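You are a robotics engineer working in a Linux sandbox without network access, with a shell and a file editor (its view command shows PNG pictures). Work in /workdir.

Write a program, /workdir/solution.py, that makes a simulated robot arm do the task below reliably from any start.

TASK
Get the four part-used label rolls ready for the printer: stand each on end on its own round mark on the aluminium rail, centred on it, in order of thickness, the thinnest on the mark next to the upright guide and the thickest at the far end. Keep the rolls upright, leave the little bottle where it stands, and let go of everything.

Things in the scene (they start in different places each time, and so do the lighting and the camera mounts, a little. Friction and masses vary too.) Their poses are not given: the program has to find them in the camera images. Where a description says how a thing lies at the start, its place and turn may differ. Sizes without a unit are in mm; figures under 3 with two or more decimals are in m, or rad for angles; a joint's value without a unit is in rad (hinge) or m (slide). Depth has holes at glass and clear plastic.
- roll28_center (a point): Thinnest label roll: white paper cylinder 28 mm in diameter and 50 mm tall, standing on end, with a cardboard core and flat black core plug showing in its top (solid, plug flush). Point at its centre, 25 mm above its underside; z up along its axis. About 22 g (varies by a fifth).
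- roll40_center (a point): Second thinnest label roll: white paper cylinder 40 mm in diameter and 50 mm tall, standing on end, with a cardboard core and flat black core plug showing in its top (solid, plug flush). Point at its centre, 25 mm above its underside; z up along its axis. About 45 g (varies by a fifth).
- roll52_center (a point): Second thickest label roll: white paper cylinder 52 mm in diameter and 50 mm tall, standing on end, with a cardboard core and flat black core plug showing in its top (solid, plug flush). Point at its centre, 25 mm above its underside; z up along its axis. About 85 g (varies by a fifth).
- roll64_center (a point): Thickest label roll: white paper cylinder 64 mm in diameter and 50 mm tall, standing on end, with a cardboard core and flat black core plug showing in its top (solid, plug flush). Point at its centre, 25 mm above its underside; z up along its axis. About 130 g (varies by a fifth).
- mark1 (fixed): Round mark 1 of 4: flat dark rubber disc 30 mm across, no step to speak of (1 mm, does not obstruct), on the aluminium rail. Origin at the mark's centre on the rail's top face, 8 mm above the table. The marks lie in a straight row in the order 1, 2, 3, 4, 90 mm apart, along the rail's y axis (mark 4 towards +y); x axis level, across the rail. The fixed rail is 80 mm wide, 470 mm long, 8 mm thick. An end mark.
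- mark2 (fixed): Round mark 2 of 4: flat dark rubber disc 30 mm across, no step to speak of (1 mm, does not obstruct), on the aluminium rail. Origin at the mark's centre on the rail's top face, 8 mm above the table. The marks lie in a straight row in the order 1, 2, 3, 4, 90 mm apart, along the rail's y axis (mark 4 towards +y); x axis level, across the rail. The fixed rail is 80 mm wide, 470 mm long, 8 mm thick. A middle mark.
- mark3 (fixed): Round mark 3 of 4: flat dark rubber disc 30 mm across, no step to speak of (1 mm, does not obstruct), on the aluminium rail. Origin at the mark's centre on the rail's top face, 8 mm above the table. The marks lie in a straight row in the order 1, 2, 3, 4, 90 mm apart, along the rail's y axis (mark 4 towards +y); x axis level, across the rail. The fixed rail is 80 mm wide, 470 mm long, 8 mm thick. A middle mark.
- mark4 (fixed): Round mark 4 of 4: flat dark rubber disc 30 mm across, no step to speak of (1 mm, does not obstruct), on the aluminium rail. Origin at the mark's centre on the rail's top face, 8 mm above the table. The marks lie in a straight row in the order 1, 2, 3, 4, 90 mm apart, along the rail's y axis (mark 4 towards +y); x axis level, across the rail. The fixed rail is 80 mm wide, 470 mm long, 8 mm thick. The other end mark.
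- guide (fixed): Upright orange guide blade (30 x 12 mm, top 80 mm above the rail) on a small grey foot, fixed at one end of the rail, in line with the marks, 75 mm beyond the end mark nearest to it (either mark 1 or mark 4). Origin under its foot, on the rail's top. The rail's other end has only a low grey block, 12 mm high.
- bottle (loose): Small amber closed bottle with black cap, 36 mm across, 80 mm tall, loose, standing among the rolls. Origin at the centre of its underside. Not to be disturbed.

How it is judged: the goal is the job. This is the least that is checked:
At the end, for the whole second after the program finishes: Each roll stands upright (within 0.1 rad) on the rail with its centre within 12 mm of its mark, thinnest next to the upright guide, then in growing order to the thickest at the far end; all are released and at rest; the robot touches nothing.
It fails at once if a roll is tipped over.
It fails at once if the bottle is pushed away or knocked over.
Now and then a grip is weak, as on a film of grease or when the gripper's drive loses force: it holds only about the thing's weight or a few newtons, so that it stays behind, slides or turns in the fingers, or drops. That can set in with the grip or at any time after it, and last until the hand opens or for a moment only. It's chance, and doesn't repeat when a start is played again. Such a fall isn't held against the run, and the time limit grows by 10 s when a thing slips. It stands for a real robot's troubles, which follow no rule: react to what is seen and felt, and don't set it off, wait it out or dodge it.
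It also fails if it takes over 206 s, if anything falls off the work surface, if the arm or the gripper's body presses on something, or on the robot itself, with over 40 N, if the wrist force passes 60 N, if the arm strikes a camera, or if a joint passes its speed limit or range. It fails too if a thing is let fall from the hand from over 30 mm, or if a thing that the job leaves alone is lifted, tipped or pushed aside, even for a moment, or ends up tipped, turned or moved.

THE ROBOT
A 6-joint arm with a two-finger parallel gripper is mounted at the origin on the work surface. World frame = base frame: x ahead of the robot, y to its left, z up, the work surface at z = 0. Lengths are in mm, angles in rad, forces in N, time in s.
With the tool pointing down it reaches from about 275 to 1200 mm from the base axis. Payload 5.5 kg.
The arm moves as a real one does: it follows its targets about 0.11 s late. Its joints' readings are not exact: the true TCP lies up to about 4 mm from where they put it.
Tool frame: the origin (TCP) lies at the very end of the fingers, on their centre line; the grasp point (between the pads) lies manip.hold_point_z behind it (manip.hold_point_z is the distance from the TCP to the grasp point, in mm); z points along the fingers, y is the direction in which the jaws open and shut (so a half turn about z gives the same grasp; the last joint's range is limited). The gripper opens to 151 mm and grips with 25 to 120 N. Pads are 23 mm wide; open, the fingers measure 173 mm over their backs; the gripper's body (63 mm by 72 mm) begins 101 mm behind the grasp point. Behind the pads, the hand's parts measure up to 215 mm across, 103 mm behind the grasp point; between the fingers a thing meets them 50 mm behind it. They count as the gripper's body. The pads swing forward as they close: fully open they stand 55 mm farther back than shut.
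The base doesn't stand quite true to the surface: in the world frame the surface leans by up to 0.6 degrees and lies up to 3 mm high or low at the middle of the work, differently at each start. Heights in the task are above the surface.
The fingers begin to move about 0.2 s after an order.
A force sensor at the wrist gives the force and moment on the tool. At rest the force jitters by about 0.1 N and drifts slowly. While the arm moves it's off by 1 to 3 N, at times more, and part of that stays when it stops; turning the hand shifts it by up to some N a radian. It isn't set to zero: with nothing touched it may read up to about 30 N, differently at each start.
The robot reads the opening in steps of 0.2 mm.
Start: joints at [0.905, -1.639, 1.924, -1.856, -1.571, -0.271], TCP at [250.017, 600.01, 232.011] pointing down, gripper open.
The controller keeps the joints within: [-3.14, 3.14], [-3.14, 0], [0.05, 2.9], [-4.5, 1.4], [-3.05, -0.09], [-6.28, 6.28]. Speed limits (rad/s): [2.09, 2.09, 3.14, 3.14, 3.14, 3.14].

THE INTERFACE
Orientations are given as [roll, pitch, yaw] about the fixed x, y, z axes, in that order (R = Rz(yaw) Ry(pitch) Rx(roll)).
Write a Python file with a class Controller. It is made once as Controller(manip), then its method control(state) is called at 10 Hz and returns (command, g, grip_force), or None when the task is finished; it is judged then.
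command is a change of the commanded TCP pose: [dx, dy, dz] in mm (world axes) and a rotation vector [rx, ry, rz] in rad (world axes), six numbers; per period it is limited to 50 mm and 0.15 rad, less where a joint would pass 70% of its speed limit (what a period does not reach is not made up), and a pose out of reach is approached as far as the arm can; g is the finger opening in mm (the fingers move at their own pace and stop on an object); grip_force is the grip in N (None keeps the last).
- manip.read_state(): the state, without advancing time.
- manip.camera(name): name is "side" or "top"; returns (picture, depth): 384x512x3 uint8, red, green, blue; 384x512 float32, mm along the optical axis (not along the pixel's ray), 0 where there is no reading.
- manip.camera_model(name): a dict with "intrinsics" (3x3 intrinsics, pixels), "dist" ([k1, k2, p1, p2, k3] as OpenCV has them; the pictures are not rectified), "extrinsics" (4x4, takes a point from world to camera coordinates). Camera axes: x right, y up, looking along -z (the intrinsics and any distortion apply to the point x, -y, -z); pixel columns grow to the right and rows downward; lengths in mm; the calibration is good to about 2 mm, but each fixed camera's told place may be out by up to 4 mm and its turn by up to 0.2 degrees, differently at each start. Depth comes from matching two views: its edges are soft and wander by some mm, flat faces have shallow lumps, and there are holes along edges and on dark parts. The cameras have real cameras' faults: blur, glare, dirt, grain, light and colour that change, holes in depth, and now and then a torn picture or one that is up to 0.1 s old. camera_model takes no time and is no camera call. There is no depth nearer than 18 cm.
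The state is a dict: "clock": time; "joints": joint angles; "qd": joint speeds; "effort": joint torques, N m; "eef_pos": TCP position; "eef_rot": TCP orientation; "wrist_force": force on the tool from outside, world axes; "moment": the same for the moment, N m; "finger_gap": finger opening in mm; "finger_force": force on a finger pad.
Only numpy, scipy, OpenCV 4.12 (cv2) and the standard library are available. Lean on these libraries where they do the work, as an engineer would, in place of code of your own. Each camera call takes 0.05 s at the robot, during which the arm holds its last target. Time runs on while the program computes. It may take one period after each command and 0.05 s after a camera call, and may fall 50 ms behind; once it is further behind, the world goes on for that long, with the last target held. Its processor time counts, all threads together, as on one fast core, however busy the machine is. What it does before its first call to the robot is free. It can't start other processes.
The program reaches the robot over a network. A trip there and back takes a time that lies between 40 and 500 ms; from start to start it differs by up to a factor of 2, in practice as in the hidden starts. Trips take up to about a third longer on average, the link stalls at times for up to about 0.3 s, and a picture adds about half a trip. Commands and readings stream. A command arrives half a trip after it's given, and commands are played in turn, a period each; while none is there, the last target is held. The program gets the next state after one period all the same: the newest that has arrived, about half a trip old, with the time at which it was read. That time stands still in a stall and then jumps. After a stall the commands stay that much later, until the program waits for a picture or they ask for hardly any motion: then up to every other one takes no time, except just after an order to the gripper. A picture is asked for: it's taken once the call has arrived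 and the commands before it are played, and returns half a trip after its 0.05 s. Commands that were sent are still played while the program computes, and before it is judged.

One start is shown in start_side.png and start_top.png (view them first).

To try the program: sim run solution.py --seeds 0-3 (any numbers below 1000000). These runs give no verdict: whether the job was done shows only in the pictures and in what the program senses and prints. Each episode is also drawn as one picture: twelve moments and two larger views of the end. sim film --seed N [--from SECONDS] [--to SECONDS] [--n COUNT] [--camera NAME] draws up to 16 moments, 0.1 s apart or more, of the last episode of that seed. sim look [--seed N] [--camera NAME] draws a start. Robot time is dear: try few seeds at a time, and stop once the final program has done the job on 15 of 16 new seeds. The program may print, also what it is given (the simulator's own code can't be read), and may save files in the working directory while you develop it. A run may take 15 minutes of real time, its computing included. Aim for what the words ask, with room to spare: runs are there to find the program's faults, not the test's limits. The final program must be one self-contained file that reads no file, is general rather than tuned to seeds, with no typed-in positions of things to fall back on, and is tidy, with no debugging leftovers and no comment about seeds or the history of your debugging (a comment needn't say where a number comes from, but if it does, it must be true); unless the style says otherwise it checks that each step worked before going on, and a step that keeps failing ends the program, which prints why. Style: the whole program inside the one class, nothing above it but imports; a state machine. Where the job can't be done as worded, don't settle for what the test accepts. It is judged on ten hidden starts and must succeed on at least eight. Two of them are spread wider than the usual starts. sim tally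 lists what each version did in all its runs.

View /workdir/start_side.png

View /workdir/start_top.png

```bash
cd /workdir; ls -la; sim --help; sim run --help; nproc; python3 -c "import matplotlib"
```

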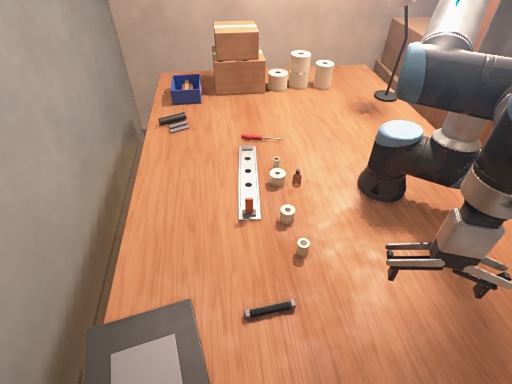

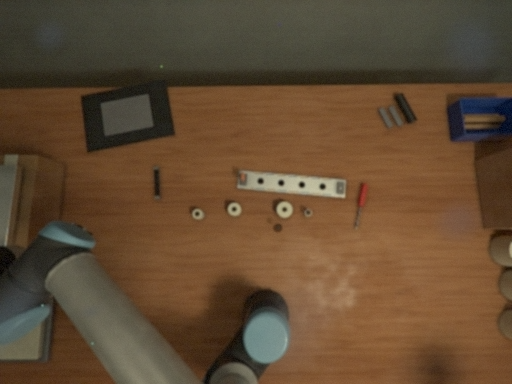

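```text
total 468
drwxr-xr-x  3 agent agent   4096 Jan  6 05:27 .
drwxr-xr-x 23 root  root    4096 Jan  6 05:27 ..
drwxr-xr-x  2 agent agent   4096 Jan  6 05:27 pics
-rw-r--r--  1 agent agent 211526 Jan  1  1970 start_side.png
-rw-r--r--  1 agent agent 253395 Jan  1  1970 start_top.png
usage: sim [-h] {run,look,film,tally} ...

positional arguments:
  {run,look,film,tally}

options:
  -h, --help            show this help message and exit
usage: sim run [-h] [--seeds SEEDS] [--film] program

positional arguments:
  program

options:
  -h, --help     show this help message and exit
  --seeds SEEDS
  --film
4
Traceback (most recent call last):
  File "<string>", line 1, in <module>
    import matplotlib
ModuleNotFoundError: No module named 'matplotlib'
```

```bash
cd /workdir; mkdir -p dev; cat > dev/probe.py <<'E'
import numpy as np, pickle, time, os
class Controller:
    def __init__(s, m):
        s.m=m; s.n=0
    def control(s, st):
        m=s.m
        print(st, m.hold_point_z, [a for a in dir(m) if not a.startswith('_')])
        d={'st':st}
        for c in ('top','side'):
            d[c]=[]
            for i in range(5):
                d[c].append(m.camera(c)); print(c, m.read_state()['clock'])
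            d[c+'_m']=m.camera_model(c); print(d[c+'_m'])
        k=0
        while os.path.exists(f'/workdir/dev/p{k}.pkl'): k+=1
        pickle.dump(d,open(f'/workdir/dev/p{k}.pkl','wb'))
        return None
E
sim run dev/probe.py --seeds 0; ls dev pics; sim look --help; sim film --help
```

```text
seed 0: ran (6.19 s)
  peaks (forces smoothed over 0.04 s; joint_speed as a share of its limit): {'wrist_N': 0.05, 'joint_speed': 0.0}
  printed:
    {'clock': 0.0, 'joints': array([ 0.90497665, -1.63871284,  1.92424463, -1.85629121, -1.57079911,
           -0.27106078]), 'qd': array([ 0.00114903, -0.00028896, -0.0023999 , -0.00076091, -0.00145726,
           -0.00059068]), 'effort': array([ 1.76843450e-02, -4.06906994e+01, -4.71343776e+01, -4.55183502e+00,
           -9.32915399e-03,  1.26447293e-02]), 'eef_pos': array([250.01224907, 599.98192753, 231.98805661]), 'eef_rot': array([-3.14158546e+00,  3.62941684e-05,  1.17603743e+00]), 'wrist_force': array([ 2.32165672,  4.32677779, -7.23871232]), 'moment': array([ 0.10318792, -0.13460979, -0.04671999]), 'finger_force': 0.0, 'finger_gap': 150.809} 18.0 ['Unreachable', 'camera', 'camera_model', 'hold_point_z', 'read_state']
    top 0.35
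    top 0.8417
    top 1.325
    top 1.8333
    top 2.3083
    {'intrinsics': array([[277.58933333,   0.        , 257.548     ],
           [  0.        , 277.58933333, 188.236     ],
           [  0.        ,   0.        ,   1.        ]]), 'dist': array([0., 0., 0., 0., 0.]), 'extrinsics': array([[-5.88212317e-03, -9.99976160e-01, -3.61673860e-03,
             2.00896185e+01],
           [ 9.84966729e-01, -6.41818770e-03,  1.72624884e-01,
            -5.01248451e+02],
           [-1.72643981e-01, -2.54696636e-03,  9.84980999e-01,
            -1.10482408e+03],
           [ 0.00000000e+00,  0.00000000e+00,  0.00000000e+00,
             1.00000000e+00]])}
    side 2.7917
    side 3.275
    side 3.7583
    side 4.2583
    side 4.75
    {'intrinsics': array([[312.56 ,   0.   , 259.212],
           [  0.   , 312.12 , 193.892],
           [  0.   ,   0.   ,   1.   ]]), 'dist': array([-0.05513,  0.06234, -0.00062,  0.00087, -0.02063]), 'extrinsics': array([[-9.90970626e-01,  1.33127051e-01,  1.59501577e-02,
             4.94942635e+02],
           [-7.64319440e-02, -6.58631582e-01,  7.48573709e-01,
             1.25542612e+01],
           [ 1.10160688e-01,  7.40595455e-01,  6.62859710e-01,
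            -1.24413629e+03],
           [ 0.00000000e+00,  0.00000000e+00,  0.00000000e+00,
             1.00000000e+00]])}
1 run
dev:
p0.pkl
probe.py

pics:
usage: sim look [-h] [--seed SEED] [--camera CAMERA]

options:
  -h, --help       show this help message and exit
  --seed SEED
  --camera CAMERA
usage: sim film [-h] [--seed SEED] [--from START] [--to STOP] [--n N]
                [--camera CAMERA]

options:
  -h, --help       show this help message and exit
  --seed SEED
  --from START
  --to STOP
  --n N
  --camera CAMERA
```

```bash
cd /workdir; sim run dev/probe.py --seeds 1-5 | grep -E "seed|top 0"; cat > dev/v.py <<'E'
import pickle,numpy as np,cv2,sys
def cloud(dep,m):
    K=m['intrinsics'];u,v=np.meshgrid(np.arange(512.),np.arange(384.))
    n=cv2.undistortPoints(np.stack([u,v],-1).reshape(-1,1,2),K,m['dist']).reshape(384,512,2)
    P=np.stack([n[...,0]*dep,-n[...,1]*dep,-dep],-1)
    T=np.linalg.inv(m['extrinsics'])
    return P@T[:3,:3].T+T[:3,3]
if __name__=='__main__':
  for k in sys.argv[1:]:
    d=pickle.load(open(f'dev/p{k}.pkl','rb'))
    rows=[]
    for c,(x0,x1,y0,y1) in (('top',(170,370,140,260)),('side',(170,370,140,260))):
        im=np.median([a for a,b in d[c]],0).astype(np.uint8); im1,dep=d[c][0]
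        print(np.linalg.inv(d[c+'_m']['extrinsics'])[:3,3])
        P=cloud(dep,d[c+'_m'])
        h=cv2.applyColorMap(np.clip((P[...,2]+10)*3,0,255).astype(np.uint8),cv2.COLORMAP_TURBO);h[dep==0]=0
        rows.append(np.hstack([cv2.resize(a[y0:y1,x0:x1],None,fx=4,fy=4,interpolation=cv2.INTER_NEAREST) for a in (im1[...,::-1],h)]))
    cv2.imwrite(f'dev/v{k}.png',np.vstack(rows))
E
python3 dev/v.py 0 1 2; python3 -c "
import pickle,numpy as np,cv2
r=[]
for k in range(6):
    d=pickle.load(open(f'dev/p{k}.pkl','rb')); r.append(np.vstack([d['top'][0][0],d['side'][0][0]]))
cv2.imwrite('dev/all.png',np.vstack([np.hstack(r[:3]),np.hstack(r[3:])])[...,::-1])"
```

View /workdir/dev/v0.png

View /workdir/dev/all.png

```text
seed 1: ran (7.17 s)
    top 0.4167
seed 2: ran (6.18 s)
    top 0.3333
    top 0.825
seed 3: ran (6.64 s)
    top 0.375
    top 0.9
seed 4: ran (5.93 s)
    top 0.325
    top 0.775
seed 5: ran (7.72 s)
    top 0.4333
[ 303.08998838   14.05808315 1174.8313423 ]
[628.48806886 863.78006237 807.39561798]
[ 295.42423235   40.01859309 1197.07080048]
[622.10885994 879.68117347 841.2205876 ]
[ 295.56232827   19.7223121  1203.28829325]
[648.46383241 857.80792525 829.37943405]
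```

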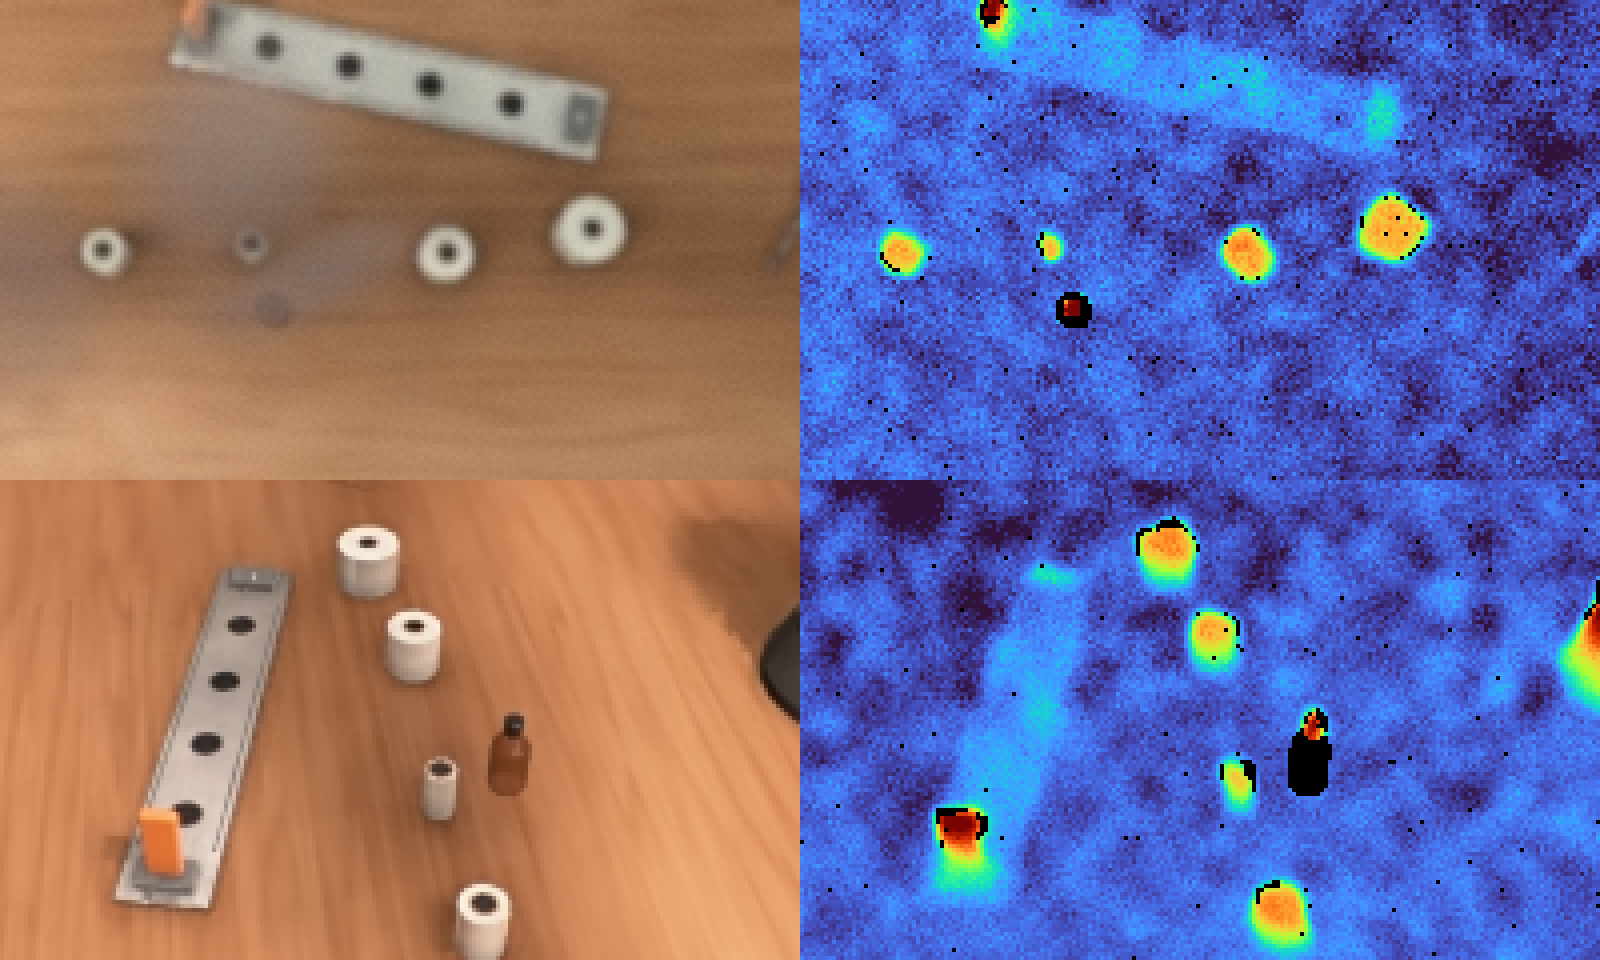

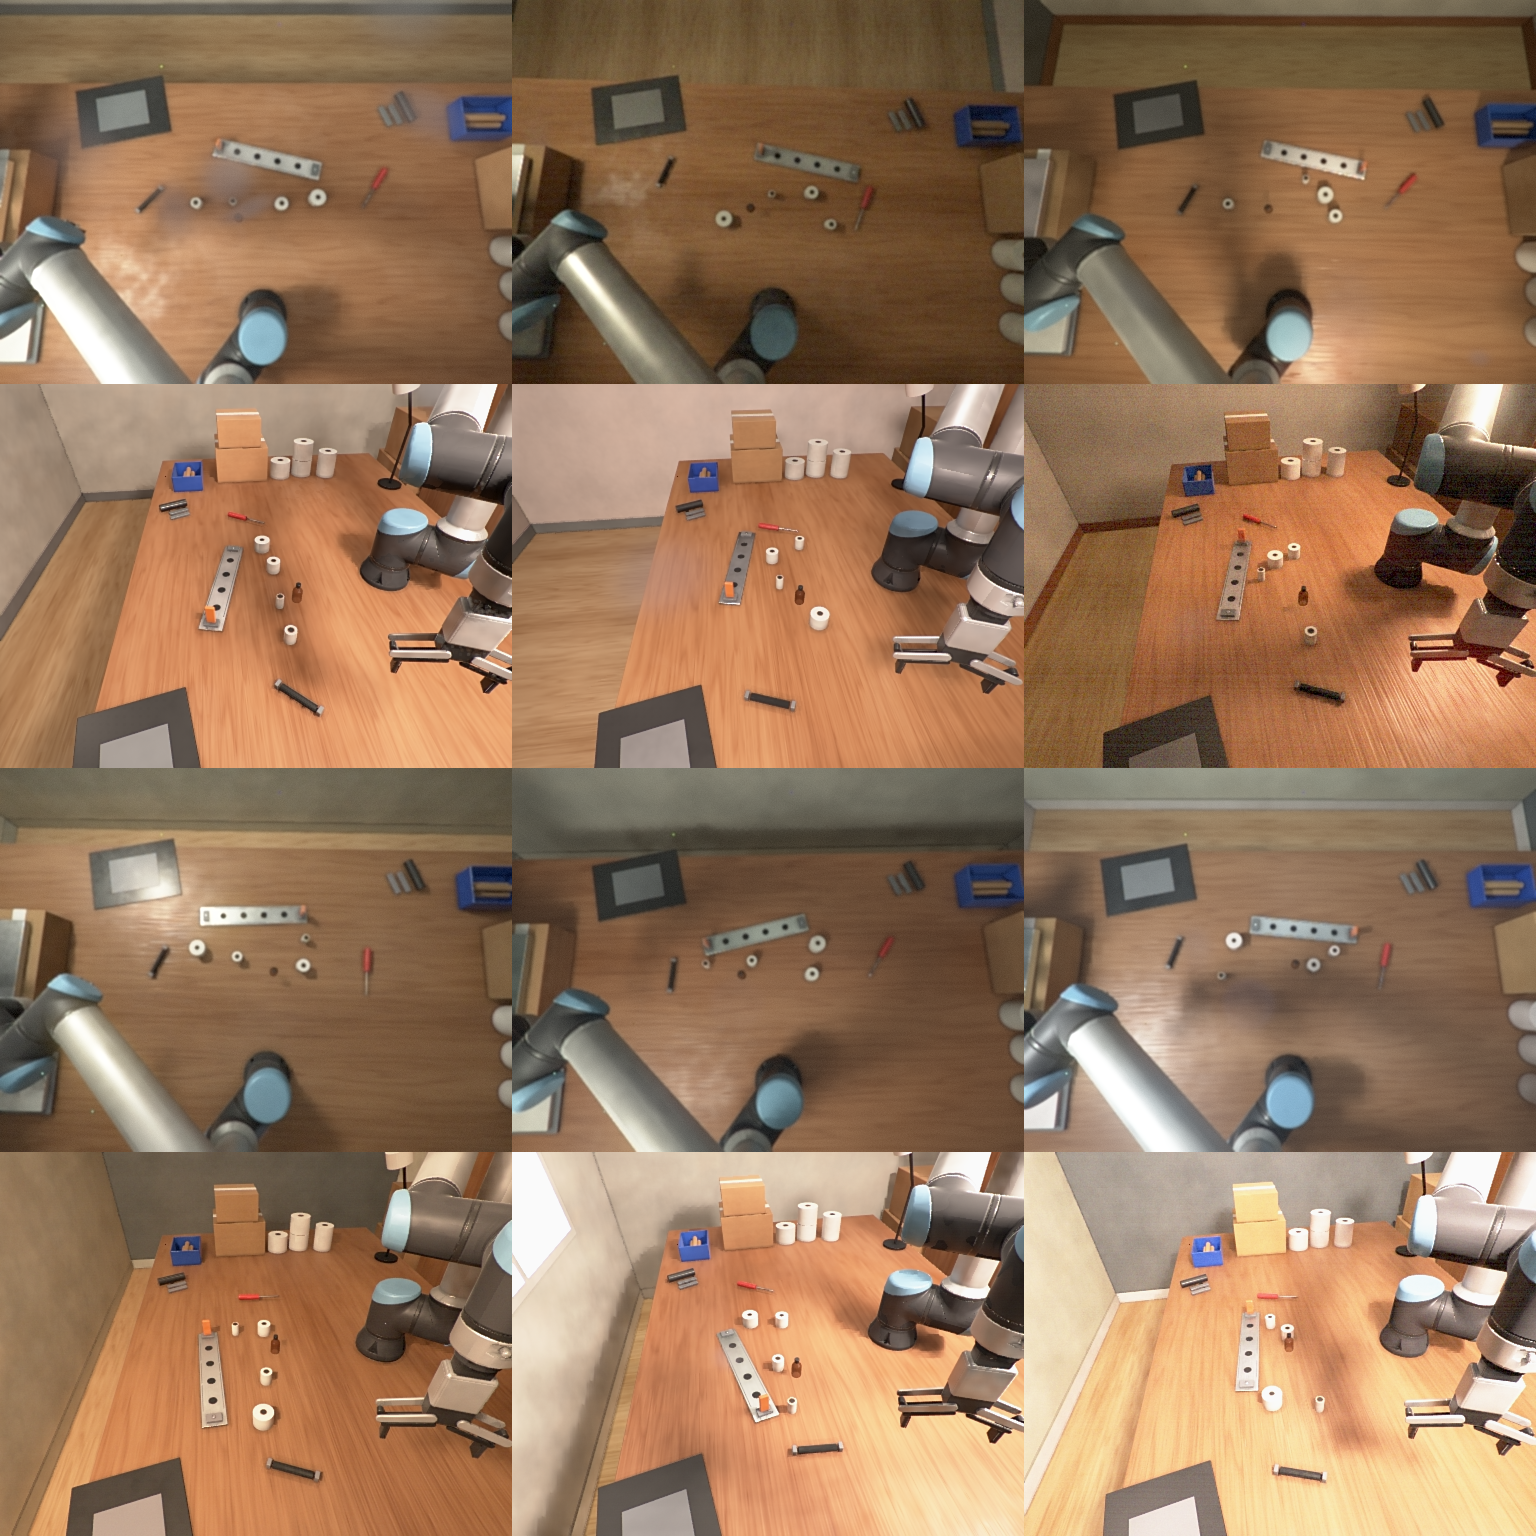

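```bash
cd /workdir; cat > dev/probe2.py <<'E'
import numpy as np, pickle
from scipy.spatial.transform import Rotation as Ro
class Controller:
    def __init__(s, m):
        s.m=m; s.gen=None; s.D=[]
    def go(s,p,yaw,g,n):
        R=Ro.from_euler('xyz',[np.pi,0,yaw]); dr=(R*s.R.inv()).as_rotvec(); dp=np.array(p)-s.p
        s.p=np.array(p,float); s.R=R
        u=np.linspace(0,1,n+1); u=np.diff(u*u*(3-2*u))
        for a in u: yield (np.r_[dp*a,dr*a],g,25)
        for i in range(10): yield (np.zeros(6),g,25)
    def run(s):
        s.p=s.st['eef_pos'].copy(); s.R=Ro.from_euler('xyz',s.st['eef_rot'])
        yield from s.go([620,520,330],np.pi/2,151,25)
        for g in (151,100,80,55,28,0):
            for i in range(10): yield (np.zeros(6),g,25)
            s.D.append((s.m.camera('side'),s.m.camera('top'),s.m.read_state()))
        yield from s.go([620,520,330],0,80,20)
        s.D.append((s.m.camera('side'),s.m.camera('top'),s.m.read_state()))
        pickle.dump((s.D,s.m.camera_model('side'),s.m.camera_model('top')),open('/workdir/dev/g.pkl','wb'))
    def control(s, st):
        s.st=st
        if s.gen is None: s.gen=s.run()
        c=next(s.gen,None)
        print(round(st['clock'],2),st['eef_pos'].round(1),st['wrist_force'].round(1),st['finger_gap'],st['finger_force'],None if c is None else c[1],st['joints'][5].round(2))
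        return c
E
sim run dev/probe2.py --seeds 0; python3 -c "
import pickle,numpy as np,cv2
D,ms,mt=pickle.load(open('dev/g.pkl','rb'))
r=[d[0][0] for d in D]
cv2.imwrite('dev/all.png',np.vstack([np.hstack(r[:3]),np.hstack([r[3],r[5],r[6]])])[...,::-1])"
```

View /workdir/dev/all.png

```text
seed 0: ran (20.79 s)
  peaks (forces smoothed over 0.04 s; joint_speed as a share of its limit): {'wrist_N': 0.68, 'joint_speed': 0.37}
  printed:
    0.0 [250. 600. 232.] [ 2.3  4.3 -7.2] 150.809 0.0 151 -0.27
    0.0 [250. 600. 232.] [ 2.3  4.3 -7.2] 150.809 0.0 151 -0.27
    0.06 [250. 600. 232.] [ 2.4  4.4 -7.2] 150.809 0.0 151 -0.27
    0.15 [250. 600. 232.] [ 2.3  4.4 -7.3] 150.809 0.0 151 -0.27
    0.26 [250.4 599.9 232.1] [ 2.   4.6 -7.4] 150.809 0.0 151 -0.27
    0.36 [252.5 599.5 232.7] [ 1.5  4.6 -7.2] 150.809 0.0 151 -0.28
    0.45 [256.9 598.5 233.8] [ 1.8  4.5 -7. ] 150.809 0.0 151 -0.29
    0.55 [264.6 596.8 235.9] [ 1.5  4.6 -8.2] 150.809 0.0 151 -0.31
    0.66 [276.  594.4 238.9] [ 1.3  4.8 -7.3] 150.809 0.0 151 -0.34
    0.75 [287.9 591.9 242. ] [ 0.6  4.  -6.8] 150.809 0.0 151 -0.37
    0.85 [302.2 588.8 245.8] [ 1.6  3.7 -7.3] 150.809 0.0 151 -0.4
    0.95 [318.3 585.3 250.1] [ 1.   3.7 -7.9] 150.809 0.0 151 -0.44
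    1.05 [335.9 581.6 254.8] [ 1.3  4.6 -7.3] 150.809 0.0 151 -0.48
    1.14 [353.  577.9 259.3] [ 1.6  5.  -7.4] 150.809 0.0 151 -0.52
    1.25 [375.2 573.1 265.2] [ 1.2  4.5 -7.3] 150.809 0.0 151 -0.58
    1.36 [398.4 568.1 271.4] [ 1.4  6.  -8.2] 150.809 0.0 151 -0.63
    1.44 [416.7 564.2 276.2] [ 1.6  3.5 -7.6] 150.809 0.0 151 -0.67
    1.56 [442.5 558.6 283. ] [ 0.7  4.9 -7.2] 150.809 0.0 151 -0.73
    1.65 [462.7 554.2 288.4] [ 1.8  5.2 -6.6] 150.809 0.0 151 -0.77
    1.76 [486.1 549.2 294.6] [ 1.3  4.8 -8. ] 150.809 0.0 151 -0.82
    1.84 [503.7 545.4 299.2] [ 1.6  4.4 -7.5] 150.809 0.0 151 -0.86
    1.96 [527.2 540.2 305.5] [ 2.2  3.6 -7.4] 150.809 0.0 151 -0.91
    2.05 [544.4 536.5 310.1] [ 2.5  4.4 -7.2] 150.809 0.0 151 -0.94
    2.16 [563.3 532.4 315. ] [ 0.8  4.6 -7.6] 150.809 0.0 151 -0.98
    2.26 [578.7 529.  319.1] [ 1.8  4.7 -6.7] 150.809 0.0 151 -1.01
    2.36 [592.1 526.1 322.6] [ 1.   4.7 -7.6] 150.809 0.0 151 -1.04
    2.45 [602.3 523.9 325.3] [ 1.3  4.9 -7.4] 150.809 0.0 151 -1.06
    2.56 [611.5 521.9 327.7] [ 1.5  4.3 -6.9] 150.809 0.0 151 -1.07
    2.66 [617.  520.7 329.2] [ 1.6  4.3 -7.2] 150.809 0.0 151 -1.08
    2.76 [619.5 520.2 329.8] [ 1.4  4.6 -7.6] 150.809 0.0 151 -1.09
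    2.86 [620. 520. 330.] [ 0.8  4.4 -7.3] 150.809 0.0 151 -1.09
    2.94 [620. 520. 330.] [ 1.1  4.4 -7.4] 150.809 0.0 151 -1.09
    3.05 [620. 520. 330.] [ 1.   4.3 -7.5] 150.809 0.0 151 -1.09
    3.15 [620. 520. 330.] [ 1.   4.3 -7.7] 150.809 0.0 151 -1.09
    3.26 [620. 520. 330.] [ 0.9  4.5 -7.4] 150.809 0.0 151 -1.09
    3.34 [620. 520. 330.] [ 0.9  4.3 -7.4] 150.809 0.0 151 -1.09
    3.45 [620. 520. 330.] [ 1.   4.4 -7.5] 150.809 0.0 151 -1.09
    3.55 [620. 520. 330.] [ 1.   4.3 -7.3] 150.809 0.0 151 -1.09
    3.65 [620. 520. 330.] [ 0.9  4.5 -7.3] 150.809 0.0 151 -1.09
    3.75 [620. 520. 330.] [ 1.   4.4 -7.6] 150.809 0.0 151 -1.09
    3.86 [620. 520. 330.] [ 0.9  4.3 -7.3] 150.809 0.0 151 -1.09
    3.96 [620.  520.1 330. ] [ 1.1  4.2 -7.3] 150.809 0.0 151 -1.09
    4.06 [620. 520. 330.] [ 0.9  4.4 -7.3] 150.809 0.0 151 -1.09
    4.16 [620. 520. 330.] [ 0.9  4.1 -7.3] 150.809 0.0 151 -1.09
    4.25 [620.  520.1 330. ] [ 0.9  4.5 -7.4] 150.809 0.0 151 -1.09
    4.35 [620.  520.1 330.1] [ 0.9  4.3 -7.2] 150.809 0.0 100 -1.09
    5.46 [620. 520. 330.] [ 0.8  4.1 -7.4] 150.809 0.0 100 -1.09
    5.56 [620.  520.  330.1] [ 1.   4.3 -7.3] 150.809 0.0 100 -1.09
    5.65 [620. 520. 330.] [ 0.7  4.5 -7.3] 150.809 0.0 100 -1.09
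    5.76 [620. 520. 330.] [ 1.   4.3 -7.5] 150.809 0.0 100 -1.09
    5.85 [620. 520. 330.] [ 1.1  4.5 -7.7] 150.331 0.0 100 -1.09
    5.96 [620. 520. 330.] [ 0.8  4.5 -7.6] 138.859 0.0 100 -1.09
    6.05 [620. 520. 330.] [ 0.8  4.2 -7.3] 125.714 0.0 100 -1.09
    6.16 [620. 520. 330.] [ 1.   4.4 -7.4] 106.59400000000001 0.0 100 -1.09
    6.26 [620. 520. 330.] [ 0.9  4.4 -7.4] 99.902 0.0 100 -1.09
    6.36 [620.  520.1 330. ] [ 1.   4.3 -7.5] 99.902 0.0 80 -1.09
    7.42 [620.  520.  330.1] [ 0.9  4.4 -7.6] 99.902 0.0 80 -1.09
    7.54 [620. 520. 330.] [ 1.   4.8 -7.3] 99.902 0.0 80 -1.09
    7.63 [620. 520. 330.] [ 1.   4.3 -7.2] 99.902 0.0 80 -1.09
    7.74 [619.9 520.1 330. ] [ 0.9  4.4 -7.3] 99.902 0.0 80 -1.09
    7.84 [620.  520.  330.1] [ 1.1  4.4 -7.4] 99.42399999999999 0.0 80 -1.09
    7.93 [620. 520. 330.] [ 1.2  4.5 -7.8] 85.801 0.0 80 -1.09
    8.04 [620. 520. 330.] [ 0.8  4.5 -7.4] 80.065 0.0 80 -1.09
    8.14 [620. 520. 330.] [ 1.   4.4 -7.2] 80.065 0.0 80 -1.09
    8.23 [620. 520. 330.] [ 1.2  4.4 -7.3] 80.065 0.0 80 -1.09
    8.34 [620.  520.  330.1] [ 0.9  4.6 -7.1] 80.065 0.0 55 -1.09
    9.43 [620.  520.  330.1] [ 1.1  4.2 -7.4] 80.065 0.0 55 -1.09
    9.53 [620. 520. 330.] [ 1.1  4.4 -7.4] 80.065 0.0 55 -1.09
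    9.64 [620.  520.1 330. ] [ 1.2  4.3 -7.4] 80.065 0.0 55 -1.09
    9.74 [620. 520. 330.] [ 0.6  4.4 -7.3] 80.065 0.0 55 -1.09
    9.82 [620. 520. 330.] [ 1.1  4.2 -7.5] 80.065 0.0 55 -1.09
    9.93 [620. 520. 330.] [ 0.8  4.5 -7.7] 72.41700000000002 0.0 55 -1.09
    10.03 [620. 520. 330.] [ 1.1  4.4 -7.6] 56.404 0.0 55 -1.09
    10.14 [620. 520. 330.] [ 0.8  4.4 -7.3] 54.970000000000006 0.0 55 -1.09
    10.23 [620. 520. 330.] [ 1.   4.3 -7.3] 54.970000000000006 0.0 55 -1.09
    10.33 [620. 520. 330.] [ 1.   4.4 -7.4] 54.970000000000006 0.0 28 -1.09
    11.45 [620. 520. 330.] [ 0.8  4.4 -7.3] 54.970000000000006 0.0 28 -1.09
    11.56 [620. 520. 330.] [ 0.9  4.2 -7.1] 54.970000000000006 0.0 28 -1.09
    11.66 [620. 520. 330.] [ 1.   4.3 -7.2] 54.970000000000006 0.0 28 -1.09
    11.76 [620. 520. 330.] [ 0.9  4.5 -7.3] 54.970000000000006 0.0 28 -1.09
    11.85 [620.  520.1 330. ] [ 0.9  4.3 -7.2] 54.970000000000006 0.0 28 -1.09
    11.95 [620. 520. 330.] [ 1.   4.3 -7.6] 40.63 0.0 28 -1.09
    12.06 [620. 520. 330.] [ 1.2  4.4 -7.3] 28.202 0.0 28 -1.09
    12.15 [620. 520. 330.] [ 1.   4.4 -7.3] 27.963 0.0 28 -1.09
    12.24 [620. 520. 330.] [ 1.   4.4 -7.5] 27.963 0.0 28 -1.09
    12.36 [620. 520. 330.] [ 1.1  4.3 -7.5] 27.963 0.0 0 -1.09
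    13.45 [620.  520.  330.1] [ 0.9  4.4 -7.2] 27.963 0.0 0 -1.09
    13.53 [620. 520. 330.] [ 1.1  4.4 -7.4] 27.963 0.0 0 -1.09
    13.64 [620. 520. 330.] [ 1.1  4.2 -7.5] 27.963 0.0 0 -1.09
    13.74 [620. 520. 330.] [ 1.1  4.3 -7.2] 27.963 0.0 0 -1.09
    13.85 [620. 520. 330.] [ 1.   4.4 -7.4] 27.485000000000003 0.0 0 -1.09
    13.94 [620. 520. 330.] [ 0.9  4.4 -7.3] 13.623 0.0 0 -1.09
    14.05 [620. 520. 330.] [ 0.8  4.5 -7.4] 0.23900000000000002 0.0 0 -1.09
    14.15 [620. 520. 330.] [ 0.9  4.6 -7.2] 0.0 0.0 0 -1.09
    14.24 [620. 520. 330.] [ 1.1  4.5 -7.1] 0.0 0.0 0 -1.09
    14.35 [620. 520. 330.] [ 1.   4.3 -7.2] -0.0 0.0 80 -1.09
    15.43 [620. 520. 330.] [ 0.9  4.5 -7.3] 0.0 0.0 80 -1.09
    15.54 [620. 520. 330.] [ 1.   4.4 -7.2] 0.0 0.0 80 -1.09
    15.63 [620. 520. 330.] [ 1.1  4.4 -7.4] 0.0 0.0 80 -1.09
    15.73 [620. 520. 330.] [ 1.2  4.5 -7.2] 0.0 0.0 80 -1.09
    15.84 [620.  520.1 330. ] [ 0.9  4.7 -7.4] 0.47800000000000004 0.0 80 -1.07
    15.93 [620. 520. 330.] [ 1.3  4.8 -7.9] 12.906 0.0 80 -1.05
    16.04 [620.  520.1 330. ] [ 1.6  3.9 -7.1] 31.548 0.0 80 -0.99
    16.14 [620.  520.1 330. ] [ 1.8  4.5 -7.3] 47.561 0.0 80 -0.92
    16.23 [620.  520.1 330. ] [ 1.9  4.3 -7.4] 60.945 0.0 80 -0.86
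    16.33 [620. 520. 330.] [ 2.1  4.4 -7. ] 78.39200000000001 0.0 80 -0.77
    16.4 [620.  520.1 330. ] [ 1.3  3.9 -7.1] 80.065 0.0 80 -0.7
    16.54 [620. 520. 330.] [ 2.2  4.5 -7.4] 80.065 0.0 80 -0.55
    16.64 [620. 520. 330.] [ 3.   4.5 -7.1] 80.065 0.0 80 -0.44
    16.74 [620. 520. 330.] [ 3.3  4.3 -7.3] 80.065 0.0 80 -0.32
    16.84 [620. 520. 330.] [ 4.2  3.9 -7.2] 80.065 0.0 80 -0.21
    16.93 [620. 520. 330.] [ 4.4  3.  -7.5] 80.065 0.0 80 -0.1
    17.03 [620. 520. 330.] [ 3.8  3.1 -6.3] 80.065 0.0 80 0.01
    17.12 [620. 520. 330.] [ 4.   3.3 -6.2] 80.065 0.0 80 0.11
    17.23 [620.  520.1 330.1] [ 4.6  2.2 -7.2] 80.065 0.0 80 0.21
    17.34 [620. 520. 330.] [ 4.6  2.2 -7.7] 80.065 0.0 80 0.3
    17.44 [620.  520.1 330. ] [ 4.4  1.9 -8. ] 80.065 0.0 80 0.37
    17.53 [620. 520. 330.] [ 4.8  2.4 -8.4] 80.065 0.0 80 0.42
    17.64 [620.  520.  330.1] [ 5.   2.2 -7.7] 80.065 0.0 80 0.46
    17.73 [620.  520.  330.1] [ 4.5  2.2 -7.5] 80.065 0.0 80 0.48
    17.83 [620. 520. 330.] [ 4.5  2.3 -7.4] 80.065 0.0 80 0.48
    17.93 [620. 520. 330.] [ 4.6  2.3 -7.3] 80.065 0.0 80 0.48
    18.04 [620. 520. 330.] [ 4.6  2.2 -7.4] 80.065 0.0 80 0.48
    18.13 [620. 520. 330.] [ 4.6  2.2 -7.1] 80.065 0.0 80 0.48
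    18.24 [620.  520.1 330. ] [ 4.7  2.1 -7.5] 80.065 0.0 80 0.48
    18.34 [620.  520.  330.1] [ 4.7  2.  -7.4] 80.065 0.0 None 0.48
seed 0 drawn, picture: /workdir/pics/film_7_0.png
1 run
```

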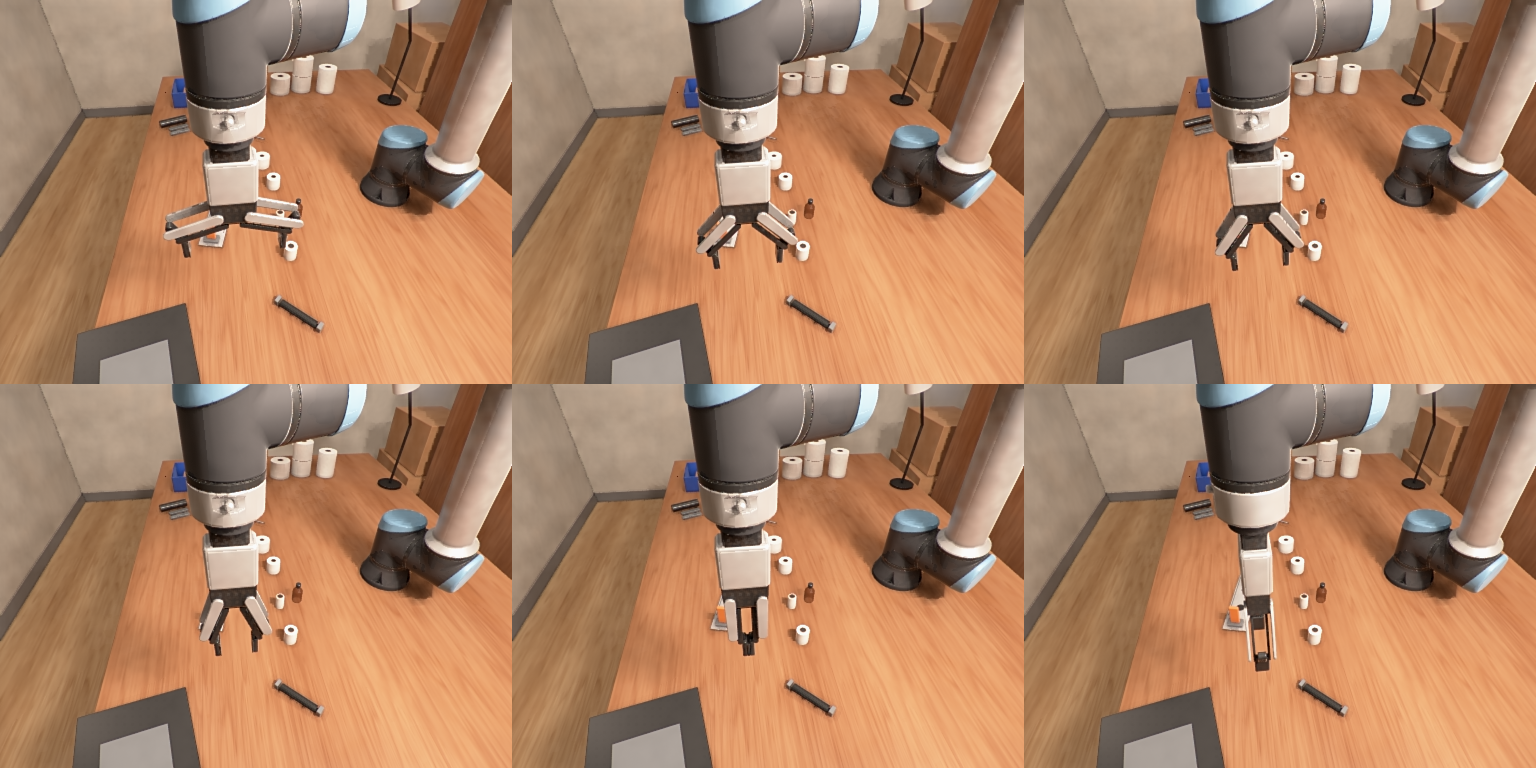

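```bash
cd /workdir; cat > dev/gv.py <<'E'
import pickle,numpy as np,cv2,sys
sys.path.insert(0,'dev'); from v import cloud
D,ms,mt=pickle.load(open('dev/g.pkl','rb'))
def proj(P,m):
    Q=P@m['extrinsics'][:3,:3].T+m['extrinsics'][:3,3]; Q=Q*[1,-1,-1]
    return cv2.projectPoints(Q.reshape(-1,1,3),np.zeros(3),np.zeros(3),m['intrinsics'],m['dist'])[0].reshape(P.shape[:-1]+(2,)).astype(np.float32)
r=[]
for i in (1,2,3,4,5,6):
    X,Z=np.meshgrid(np.arange(-100,100,.4),np.arange(160,-30,-.4))
    uv=proj(np.stack([X+620,X*0+520+(12 if i<6 else 60),Z+330],-1),ms)
    im=cv2.remap(D[i][0][0],uv[...,0],uv[...,1],cv2.INTER_CUBIC)[...,::-1].copy()
    for x in range(-100,100,20): cv2.line(im,(int((x+100)*2.5),0),(int((x+100)*2.5),999),(0,255,0) if x else (255,0,0),1)
    for z in range(-20,160,20): cv2.line(im,(0,int((160-z)*2.5)),(999,int((160-z)*2.5)),(0,255,0) if z else (255,0,0),1)
    r.append(im)
cv2.imwrite('dev/all.png',np.vstack([np.hstack(r[:3]),np.hstack(r[3:])]))
E
python3 dev/gv.py
```

View /workdir/dev/all.png

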